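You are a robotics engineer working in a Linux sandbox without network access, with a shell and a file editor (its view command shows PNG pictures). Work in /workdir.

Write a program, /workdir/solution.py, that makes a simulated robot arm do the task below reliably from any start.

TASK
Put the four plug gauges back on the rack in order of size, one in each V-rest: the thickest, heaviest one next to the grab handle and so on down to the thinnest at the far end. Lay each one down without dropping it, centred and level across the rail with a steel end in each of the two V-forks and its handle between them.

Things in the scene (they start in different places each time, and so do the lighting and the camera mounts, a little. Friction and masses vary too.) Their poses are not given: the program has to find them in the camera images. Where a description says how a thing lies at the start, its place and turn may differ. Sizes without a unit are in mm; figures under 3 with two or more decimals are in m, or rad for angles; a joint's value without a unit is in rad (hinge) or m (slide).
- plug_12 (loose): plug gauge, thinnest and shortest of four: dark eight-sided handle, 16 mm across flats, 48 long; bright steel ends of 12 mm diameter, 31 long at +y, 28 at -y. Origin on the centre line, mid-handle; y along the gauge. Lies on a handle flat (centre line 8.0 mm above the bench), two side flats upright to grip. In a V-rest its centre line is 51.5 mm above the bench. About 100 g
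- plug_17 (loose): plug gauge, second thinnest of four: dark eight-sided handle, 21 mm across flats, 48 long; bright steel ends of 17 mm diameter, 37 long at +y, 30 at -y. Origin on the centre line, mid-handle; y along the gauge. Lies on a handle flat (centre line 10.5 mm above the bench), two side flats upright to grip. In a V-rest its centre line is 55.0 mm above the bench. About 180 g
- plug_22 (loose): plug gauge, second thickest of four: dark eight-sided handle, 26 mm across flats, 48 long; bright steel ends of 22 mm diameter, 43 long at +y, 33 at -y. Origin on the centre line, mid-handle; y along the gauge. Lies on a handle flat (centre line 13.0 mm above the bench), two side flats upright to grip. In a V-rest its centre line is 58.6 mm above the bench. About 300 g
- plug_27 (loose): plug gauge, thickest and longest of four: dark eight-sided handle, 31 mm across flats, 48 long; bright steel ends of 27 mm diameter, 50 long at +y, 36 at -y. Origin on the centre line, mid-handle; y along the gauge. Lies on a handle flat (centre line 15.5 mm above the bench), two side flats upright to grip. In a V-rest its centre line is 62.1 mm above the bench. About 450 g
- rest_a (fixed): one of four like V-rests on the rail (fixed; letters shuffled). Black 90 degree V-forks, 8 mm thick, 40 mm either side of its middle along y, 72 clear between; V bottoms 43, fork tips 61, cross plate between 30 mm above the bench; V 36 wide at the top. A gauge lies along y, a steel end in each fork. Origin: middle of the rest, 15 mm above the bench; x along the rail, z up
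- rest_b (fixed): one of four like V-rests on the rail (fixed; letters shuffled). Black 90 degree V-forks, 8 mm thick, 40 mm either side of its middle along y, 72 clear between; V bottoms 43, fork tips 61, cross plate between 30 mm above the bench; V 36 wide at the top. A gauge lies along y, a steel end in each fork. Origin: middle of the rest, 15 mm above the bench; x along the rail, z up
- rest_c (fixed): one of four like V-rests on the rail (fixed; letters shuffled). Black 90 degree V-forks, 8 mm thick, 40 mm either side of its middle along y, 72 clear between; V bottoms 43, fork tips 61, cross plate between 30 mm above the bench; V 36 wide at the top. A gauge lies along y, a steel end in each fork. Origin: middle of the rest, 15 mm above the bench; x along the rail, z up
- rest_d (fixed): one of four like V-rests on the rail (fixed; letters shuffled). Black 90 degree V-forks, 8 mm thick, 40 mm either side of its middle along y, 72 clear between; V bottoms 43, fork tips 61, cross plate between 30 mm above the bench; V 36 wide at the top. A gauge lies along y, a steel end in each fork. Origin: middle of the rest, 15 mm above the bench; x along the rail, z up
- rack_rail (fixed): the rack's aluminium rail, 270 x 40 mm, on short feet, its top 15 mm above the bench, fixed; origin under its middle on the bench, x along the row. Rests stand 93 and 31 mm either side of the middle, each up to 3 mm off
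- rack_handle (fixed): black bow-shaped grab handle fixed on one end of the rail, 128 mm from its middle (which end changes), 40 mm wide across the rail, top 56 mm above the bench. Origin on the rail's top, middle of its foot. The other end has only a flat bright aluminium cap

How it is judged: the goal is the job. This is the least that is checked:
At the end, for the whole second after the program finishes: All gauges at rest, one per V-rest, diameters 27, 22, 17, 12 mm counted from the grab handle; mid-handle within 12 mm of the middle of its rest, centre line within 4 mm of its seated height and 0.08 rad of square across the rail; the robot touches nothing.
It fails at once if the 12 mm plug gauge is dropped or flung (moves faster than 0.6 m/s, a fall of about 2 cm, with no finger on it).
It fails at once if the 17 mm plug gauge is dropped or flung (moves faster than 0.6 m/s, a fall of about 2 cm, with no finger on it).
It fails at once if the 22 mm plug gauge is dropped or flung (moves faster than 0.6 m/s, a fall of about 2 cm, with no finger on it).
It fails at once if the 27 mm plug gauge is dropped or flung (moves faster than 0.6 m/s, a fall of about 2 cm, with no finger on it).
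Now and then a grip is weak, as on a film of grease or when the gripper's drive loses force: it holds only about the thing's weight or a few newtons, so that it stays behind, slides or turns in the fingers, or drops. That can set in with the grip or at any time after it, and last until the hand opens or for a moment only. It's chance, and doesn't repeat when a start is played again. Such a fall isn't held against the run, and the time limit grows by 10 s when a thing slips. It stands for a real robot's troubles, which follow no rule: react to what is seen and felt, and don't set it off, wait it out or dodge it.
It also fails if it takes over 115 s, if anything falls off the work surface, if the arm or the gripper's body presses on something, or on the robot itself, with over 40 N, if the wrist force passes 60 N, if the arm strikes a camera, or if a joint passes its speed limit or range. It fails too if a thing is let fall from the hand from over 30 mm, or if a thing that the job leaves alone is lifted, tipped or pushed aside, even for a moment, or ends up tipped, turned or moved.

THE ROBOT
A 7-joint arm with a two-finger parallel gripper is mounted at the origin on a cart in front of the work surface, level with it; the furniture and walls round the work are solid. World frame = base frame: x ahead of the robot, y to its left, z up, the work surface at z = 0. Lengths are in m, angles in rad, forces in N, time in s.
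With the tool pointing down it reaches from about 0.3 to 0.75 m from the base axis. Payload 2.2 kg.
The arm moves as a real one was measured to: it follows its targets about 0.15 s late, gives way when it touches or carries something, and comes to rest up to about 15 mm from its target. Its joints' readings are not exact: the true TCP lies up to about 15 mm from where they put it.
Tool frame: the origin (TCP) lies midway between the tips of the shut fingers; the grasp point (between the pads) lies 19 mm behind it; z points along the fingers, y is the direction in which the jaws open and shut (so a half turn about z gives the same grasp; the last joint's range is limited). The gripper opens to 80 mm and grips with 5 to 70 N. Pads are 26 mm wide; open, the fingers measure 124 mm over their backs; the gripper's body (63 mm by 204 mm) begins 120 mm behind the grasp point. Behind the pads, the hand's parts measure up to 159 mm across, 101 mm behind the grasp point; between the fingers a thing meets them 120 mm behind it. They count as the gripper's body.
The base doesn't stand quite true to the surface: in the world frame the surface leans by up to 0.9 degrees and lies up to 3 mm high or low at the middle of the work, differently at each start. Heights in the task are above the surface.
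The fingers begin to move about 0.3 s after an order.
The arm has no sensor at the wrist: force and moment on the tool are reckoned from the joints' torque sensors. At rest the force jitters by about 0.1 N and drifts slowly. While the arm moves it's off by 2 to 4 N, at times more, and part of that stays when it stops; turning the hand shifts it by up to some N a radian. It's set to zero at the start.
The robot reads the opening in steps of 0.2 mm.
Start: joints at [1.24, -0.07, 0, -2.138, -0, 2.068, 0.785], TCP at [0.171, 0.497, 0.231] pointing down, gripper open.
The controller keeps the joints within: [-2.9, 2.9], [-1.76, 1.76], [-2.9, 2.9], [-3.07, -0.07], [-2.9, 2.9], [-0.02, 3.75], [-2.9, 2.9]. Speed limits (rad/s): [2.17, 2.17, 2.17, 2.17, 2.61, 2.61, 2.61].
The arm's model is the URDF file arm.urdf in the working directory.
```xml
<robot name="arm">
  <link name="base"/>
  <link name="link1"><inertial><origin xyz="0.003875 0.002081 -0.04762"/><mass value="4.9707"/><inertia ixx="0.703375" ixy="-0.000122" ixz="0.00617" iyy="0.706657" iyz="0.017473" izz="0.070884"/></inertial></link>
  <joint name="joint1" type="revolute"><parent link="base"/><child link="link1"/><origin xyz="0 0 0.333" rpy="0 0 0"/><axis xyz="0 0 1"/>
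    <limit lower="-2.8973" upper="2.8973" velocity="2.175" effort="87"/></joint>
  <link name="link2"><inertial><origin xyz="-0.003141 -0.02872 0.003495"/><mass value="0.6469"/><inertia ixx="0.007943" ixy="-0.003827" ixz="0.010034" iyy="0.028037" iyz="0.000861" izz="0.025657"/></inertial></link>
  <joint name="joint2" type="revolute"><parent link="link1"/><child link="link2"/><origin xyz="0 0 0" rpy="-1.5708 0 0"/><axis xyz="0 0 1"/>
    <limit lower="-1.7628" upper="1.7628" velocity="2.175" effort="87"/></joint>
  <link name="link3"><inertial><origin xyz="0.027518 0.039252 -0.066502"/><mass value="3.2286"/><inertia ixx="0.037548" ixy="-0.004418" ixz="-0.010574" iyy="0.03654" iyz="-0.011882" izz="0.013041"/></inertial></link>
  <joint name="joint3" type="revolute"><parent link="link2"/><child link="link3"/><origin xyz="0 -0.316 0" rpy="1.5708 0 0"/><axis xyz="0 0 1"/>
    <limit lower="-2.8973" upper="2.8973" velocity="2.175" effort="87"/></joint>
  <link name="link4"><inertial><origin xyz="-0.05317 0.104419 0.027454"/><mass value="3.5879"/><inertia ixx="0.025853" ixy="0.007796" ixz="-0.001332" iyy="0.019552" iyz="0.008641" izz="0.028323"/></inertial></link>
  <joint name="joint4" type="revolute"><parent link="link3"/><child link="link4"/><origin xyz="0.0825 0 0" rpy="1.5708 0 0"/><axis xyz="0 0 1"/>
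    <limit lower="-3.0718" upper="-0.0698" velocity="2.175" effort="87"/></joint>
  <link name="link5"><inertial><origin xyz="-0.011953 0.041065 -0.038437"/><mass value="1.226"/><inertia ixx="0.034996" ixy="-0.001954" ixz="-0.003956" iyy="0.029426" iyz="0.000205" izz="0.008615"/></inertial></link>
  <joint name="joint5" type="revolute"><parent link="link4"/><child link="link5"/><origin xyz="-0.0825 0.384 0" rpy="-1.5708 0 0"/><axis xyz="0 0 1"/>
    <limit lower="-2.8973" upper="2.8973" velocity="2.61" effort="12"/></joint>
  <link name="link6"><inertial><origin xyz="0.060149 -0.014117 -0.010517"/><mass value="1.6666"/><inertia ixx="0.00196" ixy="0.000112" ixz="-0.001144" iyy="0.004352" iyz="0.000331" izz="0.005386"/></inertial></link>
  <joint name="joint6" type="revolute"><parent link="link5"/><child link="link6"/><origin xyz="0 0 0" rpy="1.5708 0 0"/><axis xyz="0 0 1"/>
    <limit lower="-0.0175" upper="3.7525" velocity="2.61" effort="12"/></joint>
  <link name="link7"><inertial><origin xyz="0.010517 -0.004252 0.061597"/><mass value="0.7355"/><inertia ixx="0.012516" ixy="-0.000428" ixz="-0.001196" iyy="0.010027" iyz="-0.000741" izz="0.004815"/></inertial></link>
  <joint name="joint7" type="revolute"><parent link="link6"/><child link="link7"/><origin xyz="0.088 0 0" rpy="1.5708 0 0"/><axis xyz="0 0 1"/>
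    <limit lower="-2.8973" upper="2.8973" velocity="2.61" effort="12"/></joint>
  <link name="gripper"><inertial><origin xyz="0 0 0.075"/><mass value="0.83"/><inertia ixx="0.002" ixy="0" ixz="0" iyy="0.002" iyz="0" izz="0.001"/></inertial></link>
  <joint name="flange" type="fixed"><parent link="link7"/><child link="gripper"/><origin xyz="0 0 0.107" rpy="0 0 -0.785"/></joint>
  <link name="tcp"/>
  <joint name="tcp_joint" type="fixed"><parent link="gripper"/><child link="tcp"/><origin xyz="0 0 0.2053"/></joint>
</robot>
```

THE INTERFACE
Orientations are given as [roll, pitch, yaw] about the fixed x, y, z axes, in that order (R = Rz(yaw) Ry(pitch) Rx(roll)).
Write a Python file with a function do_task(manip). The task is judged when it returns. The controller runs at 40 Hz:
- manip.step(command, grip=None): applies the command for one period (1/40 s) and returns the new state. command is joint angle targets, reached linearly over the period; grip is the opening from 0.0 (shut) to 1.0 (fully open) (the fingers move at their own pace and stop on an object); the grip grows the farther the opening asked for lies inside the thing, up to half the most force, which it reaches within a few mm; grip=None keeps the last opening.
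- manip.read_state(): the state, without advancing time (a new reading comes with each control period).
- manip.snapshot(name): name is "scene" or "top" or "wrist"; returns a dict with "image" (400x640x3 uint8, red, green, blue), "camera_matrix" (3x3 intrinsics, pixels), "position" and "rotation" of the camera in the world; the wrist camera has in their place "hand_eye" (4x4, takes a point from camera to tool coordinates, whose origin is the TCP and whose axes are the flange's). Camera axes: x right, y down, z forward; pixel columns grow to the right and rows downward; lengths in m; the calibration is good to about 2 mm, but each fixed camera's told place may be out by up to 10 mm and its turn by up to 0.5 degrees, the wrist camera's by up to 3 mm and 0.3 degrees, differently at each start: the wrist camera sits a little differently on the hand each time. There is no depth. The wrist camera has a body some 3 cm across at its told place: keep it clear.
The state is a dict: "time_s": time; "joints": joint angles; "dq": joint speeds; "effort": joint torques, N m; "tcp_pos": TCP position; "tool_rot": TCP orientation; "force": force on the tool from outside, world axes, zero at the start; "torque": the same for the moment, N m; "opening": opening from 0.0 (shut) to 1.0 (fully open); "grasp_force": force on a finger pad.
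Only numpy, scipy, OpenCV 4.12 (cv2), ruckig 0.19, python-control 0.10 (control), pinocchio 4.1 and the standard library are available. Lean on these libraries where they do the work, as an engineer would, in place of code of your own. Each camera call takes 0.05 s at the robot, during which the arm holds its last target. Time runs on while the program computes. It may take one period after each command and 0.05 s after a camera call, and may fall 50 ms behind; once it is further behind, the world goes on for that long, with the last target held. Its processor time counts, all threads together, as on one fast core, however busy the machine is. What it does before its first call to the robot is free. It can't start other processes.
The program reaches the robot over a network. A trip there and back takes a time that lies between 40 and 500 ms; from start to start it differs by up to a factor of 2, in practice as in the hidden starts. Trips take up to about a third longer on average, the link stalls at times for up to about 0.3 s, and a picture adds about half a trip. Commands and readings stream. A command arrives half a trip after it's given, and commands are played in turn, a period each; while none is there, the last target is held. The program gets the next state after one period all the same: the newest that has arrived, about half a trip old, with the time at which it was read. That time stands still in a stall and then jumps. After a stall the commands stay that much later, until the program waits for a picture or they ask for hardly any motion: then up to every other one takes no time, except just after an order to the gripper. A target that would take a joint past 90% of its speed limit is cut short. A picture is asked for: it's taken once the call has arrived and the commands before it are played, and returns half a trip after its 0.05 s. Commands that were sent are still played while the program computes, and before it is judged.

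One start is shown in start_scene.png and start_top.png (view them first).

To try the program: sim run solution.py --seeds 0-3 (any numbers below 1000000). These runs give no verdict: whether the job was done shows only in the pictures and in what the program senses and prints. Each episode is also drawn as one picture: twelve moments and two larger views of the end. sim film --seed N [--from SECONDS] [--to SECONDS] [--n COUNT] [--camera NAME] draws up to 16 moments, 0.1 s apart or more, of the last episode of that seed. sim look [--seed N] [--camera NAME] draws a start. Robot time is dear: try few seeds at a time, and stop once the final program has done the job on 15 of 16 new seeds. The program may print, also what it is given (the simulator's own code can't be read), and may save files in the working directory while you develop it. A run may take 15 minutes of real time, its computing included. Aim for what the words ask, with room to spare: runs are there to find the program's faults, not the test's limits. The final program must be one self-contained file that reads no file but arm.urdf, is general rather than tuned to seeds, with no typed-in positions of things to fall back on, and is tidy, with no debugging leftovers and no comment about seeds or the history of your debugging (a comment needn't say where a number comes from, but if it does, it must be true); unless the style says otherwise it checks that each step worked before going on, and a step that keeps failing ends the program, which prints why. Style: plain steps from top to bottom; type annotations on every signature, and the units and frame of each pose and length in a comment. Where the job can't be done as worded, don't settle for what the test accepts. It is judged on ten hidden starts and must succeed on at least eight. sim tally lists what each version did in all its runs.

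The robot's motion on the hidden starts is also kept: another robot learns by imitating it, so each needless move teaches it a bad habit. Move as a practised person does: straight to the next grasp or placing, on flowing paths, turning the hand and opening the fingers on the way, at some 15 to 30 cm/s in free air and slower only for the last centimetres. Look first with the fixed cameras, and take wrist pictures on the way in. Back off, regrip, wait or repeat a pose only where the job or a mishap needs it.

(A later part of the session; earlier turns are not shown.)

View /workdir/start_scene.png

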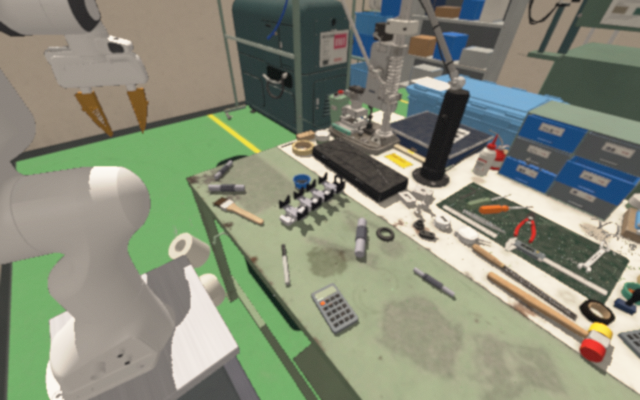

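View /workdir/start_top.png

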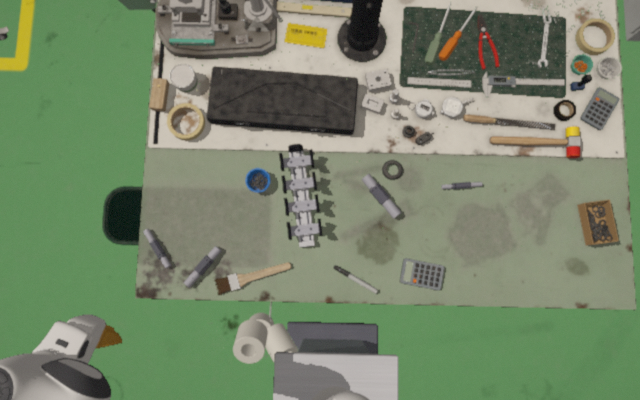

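```bash
cd /workdir && wc -l solution.py && sed -n 1,500p solution.py
```

```bash
cd /workdir && sed -n 500,1000p solution.py
```

```text
1006 solution.py
"""Lay four plug gauges in the V-rests of their rack, thickest next to the grab handle.

The overhead camera finds the rack and the gauges. One wrist picture on the way in to each
grasp and each rest gives the exact pose, by fitting the outline of a solid model to it.

Units are m, rad, s, N and kg. "World" is the robot's base frame. A Frame is a 4x4 transform.
A Hand pose is (x, y, z, pitch, yaw) of the TCP in the world, fingers down; the tool's x axis
runs along a held gauge, and pitch tips it about the line along which the jaws close.
A nudge is (x, y, z, rx, ry, rz), in m and rad, along and about a frame's own axes.
"""
from __future__ import annotations

from collections import deque
from collections.abc import Callable, Collection, Iterable, Sequence
from copy import copy
from dataclasses import dataclass, field
from functools import partial
from itertools import permutations
from operator import itemgetter
from typing import Any

import cv2
import numpy as np
import pinocchio as pin
from ruckig import InputParameter, Ruckig, Trajectory
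from scipy.optimize import linear_sum_assignment
from scipy.spatial.transform import Rotation

cv2.setNumThreads(1)

Array = np.ndarray
Frame = np.ndarray
Hand = np.ndarray
Solid = tuple[Array, int]               # corners of a convex solid (n x 3, m) and its tone
Shape = Callable[[Array], list[Solid]]  # pose parameters -> solids in the world

BLACK, HANDLE, STEEL, FINGER, COVER = range(5)  # tones; a COVER only hides what is behind it


@dataclass(frozen=True)
class Gauge:
    """Gauge frame: origin mid-handle on the centre line, y towards the longer end."""
    diameter: float   # m, steel ends
    flats: float      # m, across the handle
    long_end: float   # m
    short_end: float  # m
    seated: float     # m, centre line above the bench when in a rest
    mass: float       # kg

    def __str__(self) -> str:
        return f"{self.diameter * 1000:.0f} mm gauge"


GAUGES = (Gauge(0.027, 0.031, 0.050, 0.036, 0.0621, 0.45),  # in order from the grab handle
          Gauge(0.022, 0.026, 0.043, 0.033, 0.0586, 0.30),
          Gauge(0.017, 0.021, 0.037, 0.030, 0.0550, 0.18),
          Gauge(0.012, 0.016, 0.031, 0.028, 0.0515, 0.10))
HALF_HANDLE = 0.024  # m

# Rack frame: origin on the bench under the rail's middle, x towards the grab handle, z up.
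REST_X = np.array([0.093, 0.031, -0.031, -0.093])  # m, in the order of GAUGES
GRAB_HANDLE_X = 0.128                              # m
FORK_Y = (0.036, 0.044)                            # m, a fork's two faces
HALF_FORK = ((0, 0.0425), (0.018, 0.0603), (0.0206, 0.061),  # (x, z), m, outline of half a fork
             (0.021, 0.033), (0, 0.034))

# The last 35 mm of the open +y finger as the wrist camera sees it: corners, m, tool frame.
FINGER_TIP = np.array([(0.0122, 0.04, -0.0033), (-0.013, 0.04, -0.0033), (0.0122, 0.0414, -0.0033),
                       (0.013, 0.0484, -0.0183), (0.013, 0.0584, -0.0383), (0.013, 0.04, -0.0383),
                       (-0.013, 0.04, -0.0383), (-0.013, 0.05, -0.0383)])

PERIOD = 1 / 40        # s
FULL_OPENING = 0.080   # m
TRAVEL_HEIGHT = 0.105  # m, fingertips above the bench; clears a loaded rack
TIP_HEIGHT = 0.004     # m, TCP above the handle's underside at a grasp
PAD_GIVE = 0.0025      # m, by which the opening reads less than a handle gripped in it
TRAVEL_SPEED = 0.28    # m/s
CREEP_SPEED = 0.035    # m/s, for the last centimetre or two
TURN_SPEED = 1.4       # rad/s
PRESS = 0.003          # m, aimed below a seat so that the rest takes the weight
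FIRM_GRIP = 24.0       # N on a pad
MAX_TRIES = 4          # per gauge

# Gap between the fingers beyond the handle's width, m.
GAP_TO_LOOK, GAP_TO_APPROACH, GAP_TO_GRIP, GAP_TO_RELEASE = 0.034, 0.018, -0.011, 0.012

UP = np.array([0, 0, 1.0, 0, 0])  # change of a Hand pose by 1 m along world z


class Mishap(Exception):
    """A step did not work; the message says why."""


# ---------------------------------------------------------------- geometry

def frame(position: Sequence[float], rpy: Sequence[float]) -> Frame:
    """Frame from a position (m) and roll, pitch, yaw (rad)."""
    result = np.eye(4)
    result[:3, :3] = Rotation.from_euler("xyz", rpy).as_matrix()
    result[:3, 3] = position
    return result


def nudged(pose: Frame, change: Sequence[float]) -> Frame:
    """The pose shifted (m) and turned (rotation vector, rad) along its own axes."""
    step = np.eye(4)
    step[:3, :3] = pin.exp3(np.array(change[3:6], float))
    step[:3, 3] = change[:3]
    return pose @ step


def placed(pose: Frame, solids: list[Solid]) -> list[Solid]:
    """The solids taken from their own frame to the frame that the pose is given in."""
    return [(corners @ pose[:3, :3].T + pose[:3, 3], tone) for corners, tone in solids]


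def hand_frame(hand: Hand) -> Frame:
    """The tool frame in the world for a Hand pose."""
    return frame(hand[:3], (np.pi, hand[3], hand[4]))


def heading(axis: Array, near: float) -> tuple[float, float]:
    """Hand pitch and yaw (rad) along a world axis, taken in the direction closest to a yaw."""
    yaw = near + (np.arctan2(axis[1], axis[0]) - near + np.pi / 2) % np.pi - np.pi / 2
    return float(-np.arctan(axis[2] / (axis[:2] @ [np.cos(yaw), np.sin(yaw)]))), float(yaw)


def gauge_solids(gauge: Gauge) -> list[Solid]:
    """Handle and steel ends in the gauge frame."""
    def prism(radius: float, sides: int, start: float, end: float) -> Array:
        angles = (np.arange(sides) + 0.5) * 2 * np.pi / sides
        return np.array([(radius * np.cos(a), y, radius * np.sin(a))
                         for y in (start, end) for a in angles])
    return [(prism(gauge.flats / 2 / np.cos(np.pi / 8), 8, -HALF_HANDLE, HALF_HANDLE), HANDLE),
            (prism(gauge.diameter / 2, 24, HALF_HANDLE, HALF_HANDLE + gauge.long_end), STEEL),
            (prism(gauge.diameter / 2, 24, -HALF_HANDLE, -HALF_HANDLE - gauge.short_end), STEEL)]


def balance_point(gauge: Gauge) -> float:
    """Centroid along the gauge frame's y, m."""
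    lengths = np.array([2 * HALF_HANDLE, gauge.long_end, gauge.short_end])
    areas = np.array([0.828 * gauge.flats ** 2] + [np.pi / 4 * gauge.diameter ** 2] * 2)
    middles = np.array([0, 1, -1]) * (HALF_HANDLE + lengths / 2)
    return float(np.average(middles, weights=areas * lengths))


# ---------------------------------------------------------------- pictures

class View:
    """A picture with the camera's pose in the world."""

    def __init__(self, shot: dict[str, Any], camera: Frame) -> None:
        self.eye = camera[:3, 3]
        self.projection = shot["camera_matrix"] @ np.linalg.inv(camera)[:3]
        smooth = cv2.GaussianBlur(shot["image"].astype(np.float32), (0, 0), 0.6)
        red, green, blue = cv2.split(cv2.log(smooth + 15))
        self.light = (red + green + blue) / 3
        self.blueness = 4 * (blue - green)  # tells metal from the bench, in shadow too
        # One image per tone, higher on a solid of that tone than beside it.
        self.tones = [-np.minimum(self.light, 4.55), self.blueness - 0.6 * self.light,
                      self.blueness + 0.4 * self.light, np.clip(2 * (red - blue), 0, 1.3)]
        orange = (red - blue > 0.38) & (red - green > 0.12)
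        self.hidden = cv2.dilate(orange.astype(np.uint8), np.ones((5, 5), np.uint8)) > 0

    def pixels(self, points: Array) -> Array:
        """World points (n x 3, m) as pixels (n x 2)."""
        scaled = points @ self.projection[:, :3].T + self.projection[:, 3]
        return scaled[:, :2] / scaled[:, 2:]

    def without(self, solids: list[Solid]) -> View:
        """The same view with these solids (world frame) hidden, as the fingers are."""
        mask = np.zeros(self.hidden.shape, np.uint8)
        for corners, _ in solids:
            cv2.fillConvexPoly(mask, cv2.convexHull(self.pixels(corners).astype(np.int32)), 1)
        view = copy(self)
        view.hidden = self.hidden | (cv2.dilate(mask, np.ones((7, 7), np.uint8)) > 0)
        return view

    def plan(self, image: Array, plane: Frame, half: tuple[int, int], cell: float) -> Array:
        """The image mapped on a frame's xy plane: half (x, y) cells of `cell` m each way."""
        grid = np.array([[cell, 0, -cell * half[0]], [0, cell, -cell * half[1]],
                         [0, 0, 0], [0, 0, 1]])
        return cv2.warpPerspective(image, self.projection @ plane @ grid,
                                   (2 * half[0] + 1, 2 * half[1] + 1),
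                                   flags=cv2.INTER_LINEAR | cv2.WARP_INVERSE_MAP,
                                   borderMode=cv2.BORDER_REPLICATE)


# ---------------------------------------------------------------- rough search by templates

def match(view: View, image: Array, template: Array, cell: float, centre: Sequence[float],
          radius: float, yaws: Iterable[float]) -> list[tuple[float, Frame]]:
    """Level world poses within a radius (m) of centre where a template fits, best first."""
    span = round(radius / cell)
    half = (span + template.shape[1] // 2, span + template.shape[0] // 2)
    hits = []
    for yaw in yaws:
        plane = frame(centre, (0, 0, yaw))
        score = cv2.matchTemplate(view.plan(image, plane, half, cell), template,
                                  cv2.TM_CCOEFF_NORMED)
        peaks = (score == cv2.dilate(score, np.ones((9, 9), np.uint8))) & (score > 0.4)
        for row, column in zip(*np.nonzero(peaks)):
            offset = ((column - span) * cell, (row - span) * cell, 0, 0, 0, 0)
            hits.append((float(score[row, column]), nudged(plane, offset)))
    return sorted(hits, key=itemgetter(0), reverse=True)


def template_grid(half_x: float, half_y: float, cell: float) -> tuple[Array, Array]:
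    """The x and y (m) of a template's cells."""
    nx, ny = round(half_x / cell), round(half_y / cell)
    return np.meshgrid(np.arange(-nx, nx + 1) * cell, np.arange(-ny, ny + 1) * cell)


def inside(margin: Array) -> Array:
    """1 where a margin (m) is positive, 0 where negative, blurred like a picture's edge."""
    return np.clip(margin / 0.004 + 0.5, 0, 1)


def gauge_template(gauge: Gauge, cell: float) -> Array:
    """Light and blueness of a gauge seen from above, relative to the bench."""
    x, y = template_grid(gauge.flats / 2 + 0.011, HALF_HANDLE + gauge.long_end + 0.008, cell)
    handle = inside(gauge.flats / 2 - abs(x)) * inside(HALF_HANDLE - abs(y))
    ends = (inside(gauge.diameter / 2 - abs(x)) * inside(abs(y) - HALF_HANDLE)
            * inside(HALF_HANDLE + gauge.long_end - y) * inside(HALF_HANDLE + gauge.short_end + y))
    return np.dstack([0.2 * ends - 0.5 * handle, 0.55 * handle + 0.45 * ends]).astype(np.float32)


def light_at(view: View, pose: Frame, offset: Sequence[float], half: tuple[int, int]) -> float:
    """Mean light of a patch at an offset (m) in a world frame, half (x, y) mm each way."""
    return float(view.plan(view.light, nudged(pose, (*offset, 0, 0, 0)), half, 0.001).mean())


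def faintest_rest(view: View, pose: Frame) -> float:
    """Least contrast of a rest's plate against its forks, for a world pose amid the forks."""
    return min(light_at(view, pose, (x, 0, 0), (8, 25)) - light_at(view, pose, (x, y, 0), (14, 2))
               for x in REST_X for y in (-0.04, 0.04))


def find_rack(view: View) -> Frame:
    """The rack frame in the world, from the overhead picture."""
    cell = 0.004  # m
    x, y = template_grid(0.12, 0.052, cell)
    along = abs(x[..., None] - REST_X).min(axis=-1)
    forks = inside(0.021 - along) * inside(0.005 - abs(abs(y) - 0.04))
    metal = np.maximum(inside(0.02 - abs(y)), inside(0.014 - along) * inside(0.035 - abs(y)))
    template = (0.4 * metal - forks).astype(np.float32)
    ahead = (0.5, 0, 0.046)  # m, world: middle of the arm's reach, at the forks' height
    hits = match(view, view.light, template, cell, ahead, 0.3, np.radians(np.arange(0, 180, 5)))
    # The row of rests also matches when shifted by one, so every rest must be there.
    rough = max((pose for _, pose in hits[:12]), key=partial(faintest_rest, view), default=None)
    if rough is None or faintest_rest(view, rough) < 0.2:
        raise Mishap("the rack is not to be seen")
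    yaws = np.arctan2(rough[1, 0], rough[0, 0]) + np.radians(np.arange(-4, 5))
    rack = match(view, view.light, template, cell, rough[:3, 3], 0.008, yaws)[0][1]
    rack[2, 3] = 0
    ends = [light_at(view, rack, (side * GRAB_HANDLE_X, 0, 0.026), (3, 12)) for side in (1, -1)]
    if abs(ends[0] - ends[1]) < 0.15:
        raise Mishap("cannot tell which end of the rack has the grab handle")
    return rack if ends[0] < ends[1] else nudged(rack, (0, 0, 0, 0, 0, np.pi))


def two_ended(view: View, pose: Frame) -> bool:
    """Whether both ends look like steel and stand out from what lies beside them, unlike a pen."""
    for side in (1, -1):
        end = nudged(pose, (0, side * 0.039, 0, 0, 0, 0))
        across = np.array([view.plan(image, end, (10, 4), 0.002).mean(axis=0)
                           for image in (view.light, view.blueness)])
        beside = (across[:, :2].mean(axis=1) + across[:, -2:].mean(axis=1)) / 2
        steel = across[:, 9:12].mean(axis=1)
        if np.linalg.norm(steel - beside) < 0.11 or steel[1] < np.median(view.blueness[::8, ::8]):
            return False
    return True


def foreground(image: Array) -> Array:
    """The image less its local median, which takes out bench edges, stains and wide shadows."""
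    middle = np.median(image)
    levels = np.clip((image - middle) * 60 + 128, 0, 255).astype(np.uint8)
    return (image - middle - (cv2.medianBlur(levels, 31) - 128.0) / 60).astype(np.float32)


def find_gauges(view: View) -> dict[Gauge, Frame]:
    """World poses of the gauges that the overhead picture shows within the arm's reach."""
    image = cv2.merge([foreground(view.light), foreground(view.blueness)])
    spots: list[Frame] = []
    ahead = (0.45, 0, 0.015)  # m, world: middle of the searched area, at a gauge's height
    for _, pose in match(view, image, gauge_template(GAUGES[2], 0.004), 0.004, ahead, 0.58,
                         np.radians(np.arange(0, 180, 10))):
        if (len(spots) < 7 and 0.28 < np.hypot(*pose[:2, 3]) < 0.78 and pose[0, 3] > 0.2
                and all(np.linalg.norm(pose[:3, 3] - spot[:3, 3]) > 0.025 for spot in spots)
                and two_ended(view, pose)):
            spots.append(pose)
    scores = np.zeros((len(GAUGES), len(spots)))
    poses = {}
    for row, gauge in enumerate(GAUGES):
        template = gauge_template(gauge, 0.002)
        for column, spot in enumerate(spots):
            yaws = np.arctan2(spot[1, 0], spot[0, 0]) + np.radians([-4, 0, 4, 176, 180, 184])
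            hits = match(view, image, template, 0.002, spot[:3, 3], 0.012, yaws)
            if hits:
                scores[row, column], poses[row, column] = hits[0]
    found = {GAUGES[row]: poses[row, column]
             for row, column in zip(*linear_sum_assignment(-scores)) if scores[row, column] > 0.6}
    for gauge, pose in found.items():
        pose[2, 3] = gauge.flats / 2
    return found


# ---------------------------------------------------------------- exact poses from outlines

def corners_of(solids: list[Solid]) -> Array:
    """All the solids' corners (n x 3, m)."""
    return np.vstack([corners for corners, _ in solids])


def outline(view: View, solids: list[Solid], spacing: float) -> tuple[Array, Array, Array, Array]:
    """Points every `spacing` pixels along the solids' visible outlines.

    Returns their weights on the solids' corners, their pixels, outward normals and tones.
    """
    corners = corners_of(solids)
    projected = view.pixels(corners)
    first = np.cumsum([0] + [len(points) for points, _ in solids])
    nearness = [(tone == COVER) - np.linalg.norm(points.mean(axis=0) - view.eye)
                for points, tone in solids]
    painted = np.full(view.light.shape, 255, np.uint8)
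    pieces = []
    for index in np.argsort(nearness):
        tone = solids[index][1]
        own = projected[first[index]:first[index + 1]].astype(np.float32)
        start = first[index] + cv2.convexHull(own, returnPoints=False)[:, 0]
        end = np.roll(start, -1)
        cv2.fillConvexPoly(painted, np.round(projected[start] * 16).astype(np.int32), tone, shift=4)
        if tone != COVER:
            side = projected[end] - projected[start]
            length = np.linalg.norm(side, axis=1) + 1e-9
            run = np.r_[0, np.cumsum(length)]
            at = np.arange(spacing / 2, run[-1], spacing)
            k = np.searchsorted(run, at) - 1
            pieces.append((start[k], end[k], (at - run[k]) / length[k],
                           side[k, ::-1] * [1, -1] / length[k, None], np.full(len(k), tone)))
    start, end, share, normals, tones = map(np.concatenate, zip(*pieces))
    weights = np.zeros((len(start), len(corners)))
    weights[np.arange(len(start)), start] = 1 - share
    weights[np.arange(len(start)), end] = share
    pixels = view.pixels(weights @ corners)
    keep = ((pixels > 4) & (pixels < np.array(painted.shape[::-1]) - 5)).all(axis=1)
    weights, pixels, normals, tones = weights[keep], pixels[keep], normals[keep], tones[keep]
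    within, beyond = (pick_pixels(painted, pixels + step * normals) for step in (-1.5, 2.5))
    keep = (within == tones) & (beyond != tones) & (beyond != COVER)
    return weights[keep], pixels[keep], normals[keep], tones[keep]


def pick_pixels(image: Array, pixels: Array) -> Array:
    """The image's values at the nearest whole pixels."""
    columns, rows = np.round(pixels).astype(int).T
    return image[rows, columns]


def nearest_edges(view: View, pixels: Array, normals: Array, tones: Array,
                  reach: float) -> tuple[Array, Array]:
    """Distance (pixels) along each normal to the edge within reach, and whether there is one."""
    steps = np.arange(-reach - 1, reach + 1.01, 0.5)
    lines = (pixels[:, None] + steps[:, None] * normals[:, None]).astype(np.float32)
    profile = np.zeros(lines.shape[:2], np.float32)
    for tone in np.unique(tones):
        profile[tones == tone] = cv2.remap(view.tones[tone], lines[tones == tone], None,
                                           cv2.INTER_LINEAR, borderMode=cv2.BORDER_REPLICATE)
    fall, steps = profile[:, :-4] - profile[:, 4:], steps[2:-2]
    best = np.clip((fall * np.exp(-0.5 * (steps / reach) ** 2)).argmax(axis=1), 1, len(steps) - 2)
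    before, peak, after = (fall[np.arange(len(best)), best + k] for k in (-1, 0, 1))
    between = np.clip(0.5 * (after - before) / np.maximum(2 * peak - before - after, 1e-6), -1, 1)
    return steps[best] + 0.5 * between, (peak > 0.15) & (peak >= before) & (peak >= after)


def slide(view: View, shape: Shape, starts: Iterable[Array], reach: int) -> list[Array]:
    """Each start slid by its x and y, up to `reach` pixels, onto the edges seen; best first."""
    def middle(values: Array) -> Array:
        return view.pixels(corners_of(shape(values))).mean(axis=0)

    slopes: dict[int, list[Array]] = {}
    results = []
    for start in starts:
        _, pixels, normals, tones = outline(view, shape(start), 6)
        for tone in set(tones) - set(slopes):
            soft = cv2.GaussianBlur(view.tones[tone], (0, 0), 1.5)
            dx, dy = (cv2.Sobel(soft, cv2.CV_32F, 1 - k, k) / 8 for k in (0, 1))
            scale = ~view.hidden / (cv2.magnitude(dx, dy) + 0.06)
            slopes[tone] = [np.pad(dx * scale, reach), np.pad(dy * scale, reach)]
        score = np.zeros((reach + 1, reach + 1), np.float32)
        for (x, y), (nx, ny), tone in zip(np.round(pixels).astype(int), normals.tolist(), tones):
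            dx, dy = (s[y:y + 2 * reach + 1:2, x:x + 2 * reach + 1:2] for s in slopes[tone])
            score += np.maximum(-nx * dx - ny * dy, 0) ** 2 / len(pixels)
        row, column = np.unravel_index(score.argmax(), score.shape)
        wanted = middle(start) + 2 * np.array([column, row]) - reach
        steps = 0.001 * np.eye(len(start))[:2]  # m, along x and y
        for _ in range(2):
            moves = np.stack([middle(start + step) - middle(start) for step in steps], axis=1)
            start = start + np.linalg.solve(moves, wanted - middle(start)) @ steps
        results.append((score.max(), start))
    return [start for _, start in sorted(results, key=itemgetter(0), reverse=True)]


def fit(view: View, shape: Shape, spread: Sequence[float], start: Array | None = None,
        reaches: Sequence[float] = (6, 4, 3, 2, 2)) -> tuple[Array, float]:
    """Parameters (expected to be 0 +- spread) that lay the shape's outline on the picture's edges.

    Parameters are shifts (m) and turns (rad); reaches are the search ranges (pixels) of the rounds.
    Also returns the support: the share of the outline that then lies on an edge.
    """
    scale = np.array(spread)
    values = np.zeros(len(scale)) if start is None else start
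    support = 0.0
    for reach in reaches:
        samples = outline(view, shape(values), 3)
        seen = (samples[3] == FINGER) | ~pick_pixels(view.hidden, samples[1])
        if seen.sum() < 20:
            return values, 0.0
        weights, pixels, normals, tones = (part[seen] for part in samples)
        miss, found = nearest_edges(view, pixels, normals, tones, reach)
        jacobian = np.stack([
            ((view.pixels(weights @ corners_of(shape(values + 0.001 * step))) - pixels)
             * normals).sum(axis=1) / 0.001 for step in np.diag(scale)], axis=1)
        change = np.zeros(len(scale))
        for _ in range(5):
            trust = found / (1 + ((miss - jacobian @ change) * 4 / reach) ** 2) ** 2
            change = np.linalg.solve(jacobian.T @ (trust[:, None] * jacobian) + np.eye(len(scale)),
                                     jacobian.T @ (trust * miss) - values / scale)
        values = values + change * scale
        support = float(np.mean(found & (abs(miss - jacobian @ change) < 1)))
    return values, support


def camera_error(shot: dict[str, Any]) -> Array:
    """How far (m, tool frame) the wrist camera is from its told place, by the open fingertips."""
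    def shape(shift: Array) -> list[Solid]:
        return [(FINGER_TIP * [1, side, 1] + shift, FINGER) for side in (1, -1)]
    shift, support = fit(View(shot, shot["hand_eye"]), shape, [0.003] * 3, None, (8, 6, 4, 3, 2, 2))
    return -shift if support > 0.35 else np.zeros(3)


def gauge_shape(gauge: Gauge, pose: Frame) -> Shape:
    """The gauge in the world as a function of a nudge to its pose."""
    solids = gauge_solids(gauge)

    def shape(change: Array) -> list[Solid]:
        return placed(nudged(pose, change), solids)
    return shape


def shoulder_contrast(view: View, gauge: Gauge, pose: Frame) -> float:
    """How much lighter the picture is just beyond the handle's two ends than just within them."""
    towards_eye = (view.eye - pose[:3, 3]) - pose[:3, 1] * (pose[:3, 1] @ (view.eye - pose[:3, 3]))
    crest = pose[:3, 3] + towards_eye / np.linalg.norm(towards_eye) * gauge.diameter / 2
    along = np.outer([1, -1], HALF_HANDLE + np.array([0.003, -0.003])).ravel()
    pixels = view.pixels(crest + np.outer(along, pose[:3, 1])).astype(np.float32)
    light = cv2.remap(view.light, pixels[None], None, cv2.INTER_LINEAR,
                      borderMode=cv2.BORDER_REPLICATE)[0]
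    return float(np.clip(light[::2] - light[1::2], -0.5, 0.5).mean())


def measure_gauge(view: View, gauge: Gauge, guess: Frame, reach: int = 44,
                  slope: float = 0.02) -> tuple[Frame, float]:
    """World pose of a gauge lying either way round near a guess, and the fit's support.

    It may be `reach` pixels from the guess, and its slope may differ by about `slope` rad.
    """
    fits = []
    for pose in (guess, nudged(guess, (0, 0, 0, 0, 0, np.pi))):
        shape = gauge_shape(gauge, pose)
        start = slide(view, shape, [z * np.eye(6)[2] for z in (-0.012, 0, 0.012)], reach)[0]
        change, support = fit(view, shape, (0.02, 0.02, 0.02, slope, 0.02, 0.1), start)
        pose = nudged(pose, change)
        fits.append((pose, support, support + 0.5 * shoulder_contrast(view, gauge, pose)))
    return max(fits, key=itemgetter(2))[:2]


def measure_held(view: View, gauge: Gauge, guess: Frame) -> tuple[Frame, float]:
    """World pose of the gauge between the fingers, where it may have slid or turned."""
    shape = gauge_shape(gauge, guess)
    change, support = fit(view, shape, (0.002, 0.003, 0.001, 0.02, 0.02, 0.02))
    turned = [angle * np.eye(6)[3] for angle in (-0.6, -0.4, -0.2, 0, 0.2, 0.4, 0.6)]
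    for start in slide(view, shape, turned, 24)[:2]:
        other, other_support = fit(view, shape, (0.002, 0.02, 0.006, 0.4, 0.02, 0.02), start)
        if other_support > support + 0.08:
            change, support = other, other_support
    return nudged(guess, change), support


def search_gauge(view: View, gauge: Gauge, below: Array, others: list[Solid]) -> Frame | None:
    """World pose of a fallen gauge around a point on the bench (m), apart from other solids."""
    view = view.without(others)
    middle = frame(below, (0, 0, 0))
    starts = [np.array([0, 0, z, 0, 0, yaw]) for z in (gauge.flats / 2, 0.055)
              for yaw in np.radians(np.arange(0, 180, 7.5))]
    spots = slide(view, gauge_shape(gauge, middle), starts, 150)[:6]
    fits = [measure_gauge(view, gauge, nudged(middle, spot), 10, 0.3) for spot in spots]
    pose, support = max(fits, key=itemgetter(1))
    if support < 0.5:
        return None
```

```text
        return None
    pitch, yaw = heading(pose[:3, 1], 0)
    if abs(pitch) < 0.12:  # rad; it lies level, and knowing so sharpens the height
        pose, _ = measure_gauge(view, gauge, frame(pose[:3, 3], (0, 0, yaw - np.pi / 2)), 10)
    return pose


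def measure_rests(view: View, rack: Frame, seats: dict[Gauge, Frame],
                  filled: Collection[Gauge]) -> tuple[Frame, dict[Gauge, Frame]]:
    """The rack frame and each gauge's seat, all in the world, from earlier estimates of them."""
    rest_x = np.array([(np.linalg.inv(rack) @ seats[gauge])[0, 3] for gauge in GAUGES])  # m
    rack = frame(rack[:3, 3], (0, 0, np.arctan2(rack[1, 0], rack[0, 0])))
    halves = [(np.array([(sx * x, sy * y, z) for x, z in HALF_FORK for y in FORK_Y]), BLACK)
              for sx in (1, -1) for sy in (1, -1)]
    rests = [halves + [(corners + (0, 0, gauge.seated), COVER)
                       for corners, _ in gauge_solids(gauge) if gauge in filled]
             for gauge in GAUGES]

    def forks(change: Array) -> list[Solid]:
        """The forks for a nudge to the rack frame and each rest's shift along the rail."""
        return placed(nudged(rack, change), [(corners + (x, 0, 0), tone)
                                             for x, rest in zip(rest_x + change[6:], rests)
                                             for corners, tone in rest])
    start = slide(view, forks, [z * np.eye(10)[2] for z in (-0.01, 0, 0.01)], 36)[0]
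    change, support = fit(view, forks, (0.02, 0.02, 0.02, 0.005, 0.012, 0.1) + (0.002,) * 4, start)
    if support < 0.4:
        raise Mishap("the wrist camera cannot make out the rests")
    rack = nudged(rack, change)
    return rack, {gauge: nudged(rack, (x, 0, gauge.seated, 0, 0, 0))
                  for gauge, x in zip(GAUGES, rest_x + change[6:])}


# ---------------------------------------------------------------- paths

def ramp(distance: float, speed: float, acceleration: float = 0.9) -> Array:
    """Progress from 0 to 1, one value a period, of a jerk-limited move (m, m/s, m/s^2)."""
    move = InputParameter(1)
    move.target_position = [max(distance, 0.002)]
    move.max_velocity, move.max_acceleration, move.max_jerk = [speed], [acceleration], [5.0]
    course = Trajectory(1)
    Ruckig(1).calculate(move, course)
    times = np.arange(PERIOD, course.duration + PERIOD, PERIOD)
    return np.array([course.at_time(t)[0][0] for t in times]) / move.target_position[0]


def blend(start: Hand, moves: Sequence[tuple[int, Array, Hand]]) -> Array:
    """Path of overlapping moves, each given as (first period, progress, change of pose)."""
    path = np.tile(start, (max(first + len(progress) for first, progress, _ in moves), 1))
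    for first, progress, change in moves:
        path += np.outer(np.interp(np.arange(len(path)) - first, np.arange(len(progress)),
                                   progress, left=0), change)
    return path


def sweep_ramp(change: Hand) -> Array:
    """Progress of a straight move that turns the hand on the way."""
    turn = np.abs(change[3:]).max() * TRAVEL_SPEED / TURN_SPEED
    return ramp(max(np.linalg.norm(change[:3]), turn), TRAVEL_SPEED)


def travel_path(start: Hand, goal: Hand, rise: float) -> tuple[Array, int]:
    """Rise (m), bend over towards the goal and go there; also the period at which it is clear."""
    lift = ramp(rise, 0.22)
    clear = int(np.searchsorted(lift, 0.55)) if rise > 0.002 else 0
    across = goal - start - rise * UP
    return blend(start, [(0, lift, rise * UP), (clear, sweep_ramp(across), across)]), clear


def descent_path(start: Hand, goal: Hand, creep: float) -> Array:
    """Line up while coming down, and slow down for the last `creep` m."""
    aside = (goal - start) * (1 - UP)
    line_up = sweep_ramp(aside)
    creep = min(creep, start[2] - goal[2])
    drop = start[2] - goal[2] - creep
    fast = ramp(drop, 0.16, 0.7)
    first = max(0, len(line_up) - len(fast))
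    return blend(start, [(0, line_up, aside), (first, fast, -drop * UP),
                         (first + len(fast) - 8, ramp(creep, CREEP_SPEED), -creep * UP)])


# ---------------------------------------------------------------- the arm

def never() -> bool:
    """The condition that is never met."""
    return False


class Arm:
    """Follows Hand poses, making up for the arm's lag, friction and give."""

    # The arm behaves as damped springs at the joints and at the flange, with dry friction.
    JOINT_SPRING = np.diag([40.0, 30, 50, 25, 35, 25, 10])           # N m/rad
    JOINT_DAMPER = np.diag([4.0, 6, 5, 5, 3, 2, 1])                  # N m s/rad
    FLANGE_SPRING = np.diag([750.0, 750, 750, 15, 15, 15])           # N/m, N m/rad
    FLANGE_DAMPER = np.diag([37.0, 37, 37, 2, 2, 2])                 # N s/m, N m s/rad
    FRICTION = np.array([1.0, 1.3, 0.0, 0.55, 0.0, 0.8, 0.3])        # N m
    TORQUE_BIAS = np.array([0.0, -0.85, 0.0, 0.4, 0.0, 0.0, -0.05])  # N m
    TRIM_RATE = 2.5                                                  # 1/s
    READING_BIAS = np.array([-3, -4, 2, -7, 25, -9, 11]) / 1000      # rad, true angle less reading

    def __init__(self, manip: Any) -> None:
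        self.model = pin.buildModelFromUrdf("arm.urdf")
        self.data = self.model.createData()
        self.tcp, self.flange = self.model.getFrameId("tcp"), self.model.getFrameId("gripper")
        self.manip = manip
        self.state = manip.read_state()
        self.joints = self.state["joints"] + self.READING_BIAS  # rad, for the aim
        self.aim = np.array([0, 0, 0, 0, self.state["tool_rot"][2]])
        self.aim = self.pose()         # Hand pose being aimed for
        self.home = self.aim           # Hand pose clear of the overhead camera's view of the bench
        self.recent = deque([self.aim] * 16, maxlen=16)  # aims the arm may still be following
        self.trim = np.zeros(5)        # added to the aim to cancel the error that is left
        self.trimming = False          # on while closing in, off in travel and in contact
        self.speed = np.zeros(7)       # rad/s, of the aim's joint angles
        self.drag = np.zeros(7)        # N m, friction and load being made up for
        self.load = 0.0                # kg in the hand
        self.gap = FULL_OPENING        # m, opening asked for
        self.camera_shift = camera_error(manip.snapshot("wrist"))  # m, tool frame

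    def tool_at(self, joints: Array) -> Frame:
        """The tool frame in the world for true joint angles (rad)."""
        pin.framesForwardKinematics(self.model, self.data, joints)
        return self.data.oMf[self.tcp].homogeneous

    def tool(self) -> Frame:
        """The tool frame in the world now."""
        return self.tool_at(self.state["joints"] + self.READING_BIAS)

    def pose(self) -> Hand:
        """The Hand pose now."""
        tool = self.tool()
        return np.r_[tool[:3, 3], heading(tool[:3, 0], self.aim[4])]

    def opening(self) -> float:
        """Gap between the fingers, m."""
        return self.state["opening"] * FULL_OPENING

    def grips(self, gauge: Gauge) -> bool:
        """Whether the fingers are ordered shut and the gauge is keeping them apart."""
        return self.gap < gauge.flats and self.opening() > self.gap + 0.003

    def jacobian(self, joints: Array, link: int) -> Array:
        """Jacobian of a link's frame in world axes."""
        return pin.computeFrameJacobian(self.model, self.data, joints, link,
                                        pin.LOCAL_WORLD_ALIGNED)

    def solve(self, hand: Hand, joints: Array) -> Array:
        """Joint angles for a pose close to that of the given ones, with the elbow upright."""
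        goal = hand_frame(hand)
        for _ in range(2):
            now = self.tool_at(joints)
            error = np.r_[goal[:3, 3] - now[:3, 3], pin.log3(goal[:3, :3] @ now[:3, :3].T),
                          self.READING_BIAS[2] - joints[2]]
            joints = joints + np.linalg.solve(
                np.vstack([self.jacobian(joints, self.tcp), np.eye(7)[2]]), error)
        return joints

    def step(self, aim: Hand) -> None:
        """Aim for a pose for one period."""
        joints, previous = self.joints, self.aim
        self.joints, self.aim = self.solve(aim, joints), aim
        self.recent.append(aim)
        before, self.speed = self.speed, (self.joints - joints) / PERIOD
        self.drag += 0.5 * (self.FRICTION * np.tanh(self.speed / 0.006) + self.TORQUE_BIAS
                            + self.jacobian(joints, self.tcp)[2] * self.load * 9.81 - self.drag)
        flange = self.jacobian(joints, self.flange)
        spring = self.JOINT_SPRING + flange.T @ self.FLANGE_SPRING @ flange
        damper = self.JOINT_DAMPER + flange.T @ self.FLANGE_DAMPER @ flange
        torque = (pin.crba(self.model, self.data, joints) @ (self.speed - before) / PERIOD
                  + damper @ (self.speed + before) / 2 + self.drag)
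        target = (self.solve(previous + self.trim, joints) + np.linalg.solve(spring, torque)
                  - self.READING_BIAS)
        read_at = self.state["time_s"]
        self.state = self.manip.step(np.clip(target, self.model.lowerPositionLimit + 0.03,
                                             self.model.upperPositionLimit - 0.03),
                                     self.gap / FULL_OPENING)
        if self.trimming and self.state["time_s"] > read_at:
            self.update_trim()
        elif not self.trimming:
            self.trim *= np.exp(-np.abs(self.speed).max() * PERIOD / 0.1)  # fades over 0.1 rad

    def update_trim(self) -> None:
        """Integrate the distance to the recent path, which leaves the link's delay out of it."""
        aims = np.array(self.recent)[:-3]
        metric = np.array([1, 1, 1, 0.1, 0.1])  # a rad counts as 0.1 m
        misses, legs = (aims[:-1] - self.pose()) * metric, np.diff(aims, axis=0) * metric
        along = np.clip(-(misses * legs).sum(axis=1) / ((legs ** 2).sum(axis=1) + 1e-12), 0, 1)
        misses += along[:, None] * legs
        miss = np.clip(misses[np.linalg.norm(misses, axis=1).argmin()], -0.004, 0.004)
        self.trim += self.TRIM_RATE * PERIOD * miss / metric
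        self.trim = np.clip(self.trim, -0.008 / metric, 0.008 / metric)

    def follow(self, path: Array, alarm: Callable[[], bool] = never,
               grip: tuple[int, float] | None = None) -> bool:
        """Run a path; on alarm, brake along it and return False. grip is (period, gap in m)."""
        at, pace, last = -1.0, 1.0, len(path) - 1
        while at < last:
            if pace < 1 or alarm():
                pace -= 0.125
                if pace <= 0:
                    return False
            at = min(max(at + pace, 0), last)
            if grip and at >= grip[0] and pace == 1:
                self.gap = grip[1]
            index = int(at)
            self.step(path[index] + (at - index) * (path[min(index + 1, last)] - path[index]))
        return pace == 1

    def hold(self, until: Callable[[], bool], timeout: float) -> bool:
        """Keep still until a condition is met, for at most timeout s."""
        for _ in range(round(timeout / PERIOD)):
            if until():
                return True
            self.step(self.aim)
        return until()

    def wrist_view(self) -> View:
        """A wrist picture, taken as the arm comes to a stop."""
        self.hold(never, 2 * PERIOD)
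        shot = self.manip.snapshot("wrist")
        self.state = self.manip.read_state()
        self.hold(lambda: np.abs(self.state["dq"]).max() < 0.1, 0.6)
        return View(shot, self.tool() @ frame(self.camera_shift, (0, 0, 0)) @ shot["hand_eye"])

    def overhead_view(self) -> View:
        """A picture from the fixed camera above the bench."""
        shot = self.manip.snapshot("top")
        return View(shot, frame(shot["position"], shot["rotation"]))


# ---------------------------------------------------------------- the job

@dataclass
class Bench:
    """What is known of the scene. All poses are in the world frame."""
    rack: Frame
    seats: dict[Gauge, Frame]  # where each gauge belongs
    poses: dict[Gauge, Frame]  # where each gauge was last seen or left
    homes: dict[Gauge, Frame] = field(default_factory=dict)  # free spots that gauges came from
    done: set[Gauge] = field(default_factory=set)
    level: float = 0.0         # m, height of the bench where it was last measured


def survey(arm: Arm) -> Bench:
    """Find the rack and all the gauges with the overhead camera."""
    for _ in range(MAX_TRIES):
        view = arm.overhead_view()
        poses = find_gauges(view)
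        if len(poses) == len(GAUGES):
            rack = find_rack(view)
            return Bench(rack, {gauge: nudged(rack, (x, 0, gauge.seated, 0, 0, 0))
                                for gauge, x in zip(GAUGES, REST_X)}, poses)
    raise Mishap("the overhead camera does not show all four gauges")


def next_gauge(arm: Arm, bench: Bench) -> Gauge:
    """The first gauge of the order with the shortest empty-handed travel."""
    def distance(order: Sequence[Gauge]) -> float:
        starts = [arm.aim[:2]] + [bench.seats[gauge][:2, 3] for gauge in order]
        return sum(np.linalg.norm(bench.poses[gauge][:2, 3] - start)
                   for gauge, start in zip(order, starts))
    return min(permutations(gauge for gauge in GAUGES if gauge not in bench.done), key=distance)[0]


def hand_yaw(pose: Frame, near: Sequence[float]) -> float:
    """Hand yaw (rad) along a world frame's y axis: in the last joint's range, close to others."""
    straight = np.arctan2(pose[1, 3], pose[0, 3]) + np.pi / 4  # yaw with the last joint at zero
    yaws = heading(pose[:3, 1], straight)[1] + np.array([-np.pi, 0, np.pi])
    yaws = yaws[abs(yaws - straight) < 2.55]
    return float(yaws[((yaws[:, None] - near) ** 2).sum(axis=1).argmin()])


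def go_above(arm: Arm, bench: Bench, spot: Array, yaw: float, gap: float | None = None,
             alarm: Callable[[], bool] = never) -> bool:
    """Travel to above a world point (m), setting the fingers' gap (m) once they are clear."""
    height = max(bench.level + TRAVEL_HEIGHT, spot[2] + 0.04)
    path, clear = travel_path(arm.aim, np.r_[spot[:2], height, 0, yaw], max(height - arm.aim[2], 0))
    arm.trimming = False
    return arm.follow(path, alarm, None if gap is None else (clear, gap))


def push_alarm(arm: Arm, limit: float) -> Callable[[], bool]:
    """An alarm for a force on the tool that differs from the present one by over a limit (N)."""
    before = arm.state["force"].copy()

    def pushed() -> bool:
        return np.linalg.norm(arm.state["force"] - before) > limit
    return pushed


def grasp_pose(gauge: Gauge, pose: Frame, near: float) -> Hand:
    """Hand pose, with a yaw near a given one, that grips a gauge at its balance point."""
    pitch, yaw = heading(pose[:3, 1], near)
    hand = np.r_[pose[:3, 3] + balance_point(gauge) * pose[:3, 1], np.clip(pitch, -0.5, 0.5), yaw]
    hand[:3] += hand_frame(hand)[:3, 2] * (gauge.flats / 2 - TIP_HEIGHT)
    return hand


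def pick_up(arm: Arm, bench: Bench, gauge: Gauge) -> Frame:
    """Go to a gauge, look at it and grip it; returns its pose in the tool frame."""
    guess = bench.poses[gauge]
    yaw = hand_yaw(guess, [arm.aim[4], hand_yaw(bench.seats[gauge], [arm.aim[4]])])
    go_above(arm, bench, guess[:3, 3], yaw, gauge.flats + GAP_TO_LOOK)

    pose, support = measure_gauge(arm.wrist_view(), gauge, guess)
    if support < 0.45:
        raise Mishap(f"the wrist camera cannot make out the {gauge}")
    if not bench.homes:  # the first close look shows how far out the overhead camera is
        error = pose[:2, 3] - guess[:2, 3]
        for other in (bench.rack, *bench.seats.values(), *bench.poses.values()):
            other[:2, 3] += error
    bench.poses[gauge] = pose
    if gauge not in bench.homes:
        bench.homes[gauge] = pose
        bench.level = pose[2, 3] - gauge.flats / 2

    grasp = grasp_pose(gauge, pose, yaw)
    grasp[2] = max(grasp[2], bench.level + TIP_HEIGHT / 2)
    path = descent_path(arm.aim, grasp, 0.012)
    arm.gap, arm.trimming = gauge.flats + GAP_TO_APPROACH, True
    # The fingers start late, so they are ordered shut just before the hand arrives.
    if not arm.follow(path, push_alarm(arm, 18), (len(path) - 8, gauge.flats + GAP_TO_GRIP)):
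        raise Mishap(f"the fingers met something on the way down to the {gauge}")
    arm.hold(lambda: arm.opening() < gauge.flats + GAP_TO_APPROACH / 2, 1.5)
    arm.trimming = False
    if not arm.hold(lambda: arm.state["grasp_force"] > FIRM_GRIP, 0.8):
        let_go(arm, gauge)
        raise Mishap(f"no firm grip on the {gauge}")
    if abs(arm.opening() + PAD_GIVE - gauge.flats) > 0.0035:
        raise Mishap(f"the fingers are not on the flats of the {gauge}")

    held = np.linalg.inv(arm.tool()) @ pose  # the pads then centre it and square it up
    return (frame(held[:3, 3] * (1, 0, 1), (0, heading(held[:3, 1], 0)[0], 0))
            @ frame((0, 0, 0), (np.pi, 0, np.sign(held[0, 1]) * np.pi / 2)))


def carry(arm: Arm, bench: Bench, gauge: Gauge) -> None:
    """Take the gripped gauge to above its rest."""
    seat = bench.seats[gauge]
    pushed = push_alarm(arm, 25)

    def trouble() -> bool:
        """A weak grip counts only while there is still room to stop short of the rack."""
        far = np.linalg.norm(arm.aim[:2] - seat[:2, 3]) > 0.16
        return pushed() or not arm.grips(gauge) or (far and arm.state["grasp_force"] < FIRM_GRIP)

    arm.load = gauge.mass
    if not go_above(arm, bench, seat[:3, 3], hand_yaw(seat, [arm.aim[4]]), alarm=trouble):
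        raise Mishap(f"the {gauge} slipped or caught on something")


def seat_gauge(arm: Arm, bench: Bench, gauge: Gauge, held: Frame) -> None:
    """Look, then lower the gauge (held: its pose in the tool frame) until its rest bears it."""
    view, tool = arm.wrist_view(), arm.tool()
    pose, support = measure_held(view, gauge, tool @ held)
    held = np.linalg.inv(tool) @ pose
    turn = heading(held[:3, 1], 0)[0]
    if not arm.grips(gauge) or support < 0.3 or abs(turn) > 0.45 or abs(held[0, 3]) > 0.02:
        raise Mishap(f"the {gauge} has slipped in the fingers")
    bench.rack, bench.seats = measure_rests(view.without(placed(pose, gauge_solids(gauge))),
                                            bench.rack, bench.seats, bench.done)
    seat = bench.seats[gauge]
    bench.level = seat[2, 3] - gauge.seated
    pitch, yaw = heading(seat[:3, 1], arm.aim[4])
    goal = np.r_[seat[:3, 3], pitch + turn, yaw]
    goal[:3] -= hand_frame(goal)[:3, :3] @ held[:3, 3]

    pushed, hanging = push_alarm(arm, 20), arm.state["force"][2]

    def trouble() -> bool:
        return pushed() or not arm.grips(gauge)

    def borne() -> bool:
        return (arm.state["force"][2] - hanging > 9.81 * gauge.mass + 2
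                and np.abs(arm.state["dq"]).max() < 0.03)

    path = descent_path(arm.aim, goal - PRESS * UP, 0.015)
    touch = int(np.argmax(path[:, 2] < goal[2] + 0.001))
    arm.trimming = True
    if not arm.follow(path[:touch], trouble):
        raise Mishap(f"the {gauge} slipped or met something above its rest")
    arm.trimming, arm.load = False, 0.0
    arm.follow(path[touch:])
    while not arm.hold(borne, 0.4) and arm.grips(gauge) and arm.aim[2] > goal[2] - 0.011:
        arm.follow(blend(arm.aim, [(0, ramp(PRESS, CREEP_SPEED), -PRESS * UP)]))
    if arm.pose()[2] > goal[2] + 0.008:
        raise Mishap(f"the {gauge} stopped short of its seat")
    if not (arm.grips(gauge) and borne()):
        let_go(arm, gauge)
        raise Mishap(f"the {gauge} was not felt to settle in its rest")
    bench.poses[gauge] = arm.tool() @ held


def let_go(arm: Arm, gauge: Gauge) -> None:
    """Open just clear of the handle, easing off any pressure meanwhile."""
    arm.gap, arm.load = gauge.flats + GAP_TO_RELEASE, 0.0
    ease = arm.pose()[2] - arm.aim[2]
    arm.follow(blend(arm.aim, [(6, ramp(abs(ease), CREEP_SPEED), ease * UP)]))
    if not arm.hold(lambda: arm.opening() > gauge.flats + GAP_TO_RELEASE / 2, 1.5):
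        raise Mishap("the fingers do not open")


def put_back(arm: Arm, bench: Bench, gauge: Gauge) -> None:
    """Lay a badly held gauge down where it came from, unless it is lost on the way."""
    def lost() -> bool:
        return not arm.grips(gauge)

    arm.load, home = gauge.mass, bench.homes[gauge]
    goal = grasp_pose(gauge, home, hand_yaw(home, [arm.aim[4]]))
    if np.linalg.norm(goal[:2] - arm.aim[:2]) > 0.02:
        if not go_above(arm, bench, goal[:3], goal[4], alarm=lost):
            return
    pushed = push_alarm(arm, 15)
    arm.follow(descent_path(arm.aim, goal, 0.02), lambda: lost() or pushed())
    let_go(arm, gauge)


def is_seated(pose: Frame, seat: Frame, off_centre: float) -> bool:
    """Whether a gauge lies squarely in a seat (world poses), at most off_centre m along it."""
    local = np.linalg.inv(seat) @ pose
    return bool((abs(local[:3, 3]) < (0.006, off_centre, 0.009)).all() and abs(local[0, 1]) < 0.06)


def look_for(arm: Arm, bench: Bench, gauge: Gauge, spot: Array, yaw: float) -> bool:
    """Search for a gauge with the wrist camera from above a world point (m), at a yaw (rad)."""
    go_above(arm, bench, spot, yaw, gauge.flats + GAP_TO_LOOK)
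    arm.hold(lambda: arm.opening() > arm.gap - 0.004, 1.0)
    others = [solid for other in GAUGES if other != gauge
              for solid in placed(bench.poses[other], gauge_solids(other))]
    pose = search_gauge(arm.wrist_view(), gauge, np.r_[spot[:2], bench.level], others)
    if pose is None:
        return False
    bench.poses[gauge] = pose
    if is_seated(pose, bench.seats[gauge], 0.005):
        bench.done.add(gauge)
    return True


def find_again(arm: Arm, bench: Bench, gauge: Gauge, spot: Array) -> None:
    """Find a gauge near a world point (m), else with the overhead camera, else on the rack."""
    if look_for(arm, bench, gauge, spot, arm.aim[4]):
        return
    go_above(arm, bench, arm.home[:3], arm.home[4])
    seen = find_gauges(arm.overhead_view()).get(gauge)
    over_rack = [nudged(bench.rack, (x, 0, 0, 0, 0, 0)) for x in (-0.06, 0.06)]
    for place in ([] if seen is None else [seen]) + over_rack:
        if look_for(arm, bench, gauge, place[:3, 3], hand_yaw(place, [arm.aim[4]])):
            return
    raise Mishap(f"the {gauge} is nowhere to be seen")


def rack_gauge(arm: Arm, bench: Bench, gauge: Gauge) -> None:
    """Move one gauge to its rest, starting over from wherever a mishap leaves it."""
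    for _ in range(MAX_TRIES):
        try:
            held = pick_up(arm, bench, gauge)
            carry(arm, bench, gauge)
            seat_gauge(arm, bench, gauge, held)
            let_go(arm, gauge)
            bench.done.add(gauge)
        except Mishap as mishap:
            print(f"Recovering: {mishap}.")
            if arm.grips(gauge):
                put_back(arm, bench, gauge)
            arm.gap, arm.load = max(arm.gap, gauge.flats + GAP_TO_RELEASE), 0.0
            find_again(arm, bench, gauge, np.r_[arm.aim[:2], bench.level])
        if gauge in bench.done:
            return
    raise Mishap(f"{MAX_TRIES} tries at the {gauge} have failed")


def misplaced(arm: Arm, bench: Bench) -> list[Gauge]:
    """Lift the hand off the rack and tell which gauges are not seen in their seats."""
    go_above(arm, bench, np.r_[arm.aim[:2], bench.level], arm.aim[4])
    view = arm.wrist_view()
    bench.rack, bench.seats = measure_rests(view, bench.rack, bench.seats, GAUGES)
    wrong = []
    for gauge, seat in bench.seats.items():
        pose, support = measure_gauge(view, gauge, seat, 12)
        if support > 0.22 and is_seated(pose, seat, 0.007):
            off_centre = np.linalg.norm(pose[:2, 3] - seat[:2, 3])
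            print(f"The {gauge} is in its rest, {off_centre * 1000:.0f} mm from the middle.")
        else:
            wrong.append(gauge)
    return wrong


def do_task(manip: Any) -> None:
    """Survey the bench, rack the gauges one by one, and check the rack."""
    arm = Arm(manip)
    try:
        bench = survey(arm)
        while len(bench.done) < len(GAUGES):
            rack_gauge(arm, bench, next_gauge(arm, bench))
        for _ in range(MAX_TRIES):
            wrong = misplaced(arm, bench)
            if not wrong:
                return
            for gauge in wrong:
                print(f"Recovering: the {gauge} is not seen in its rest.")
                bench.done.remove(gauge)
```

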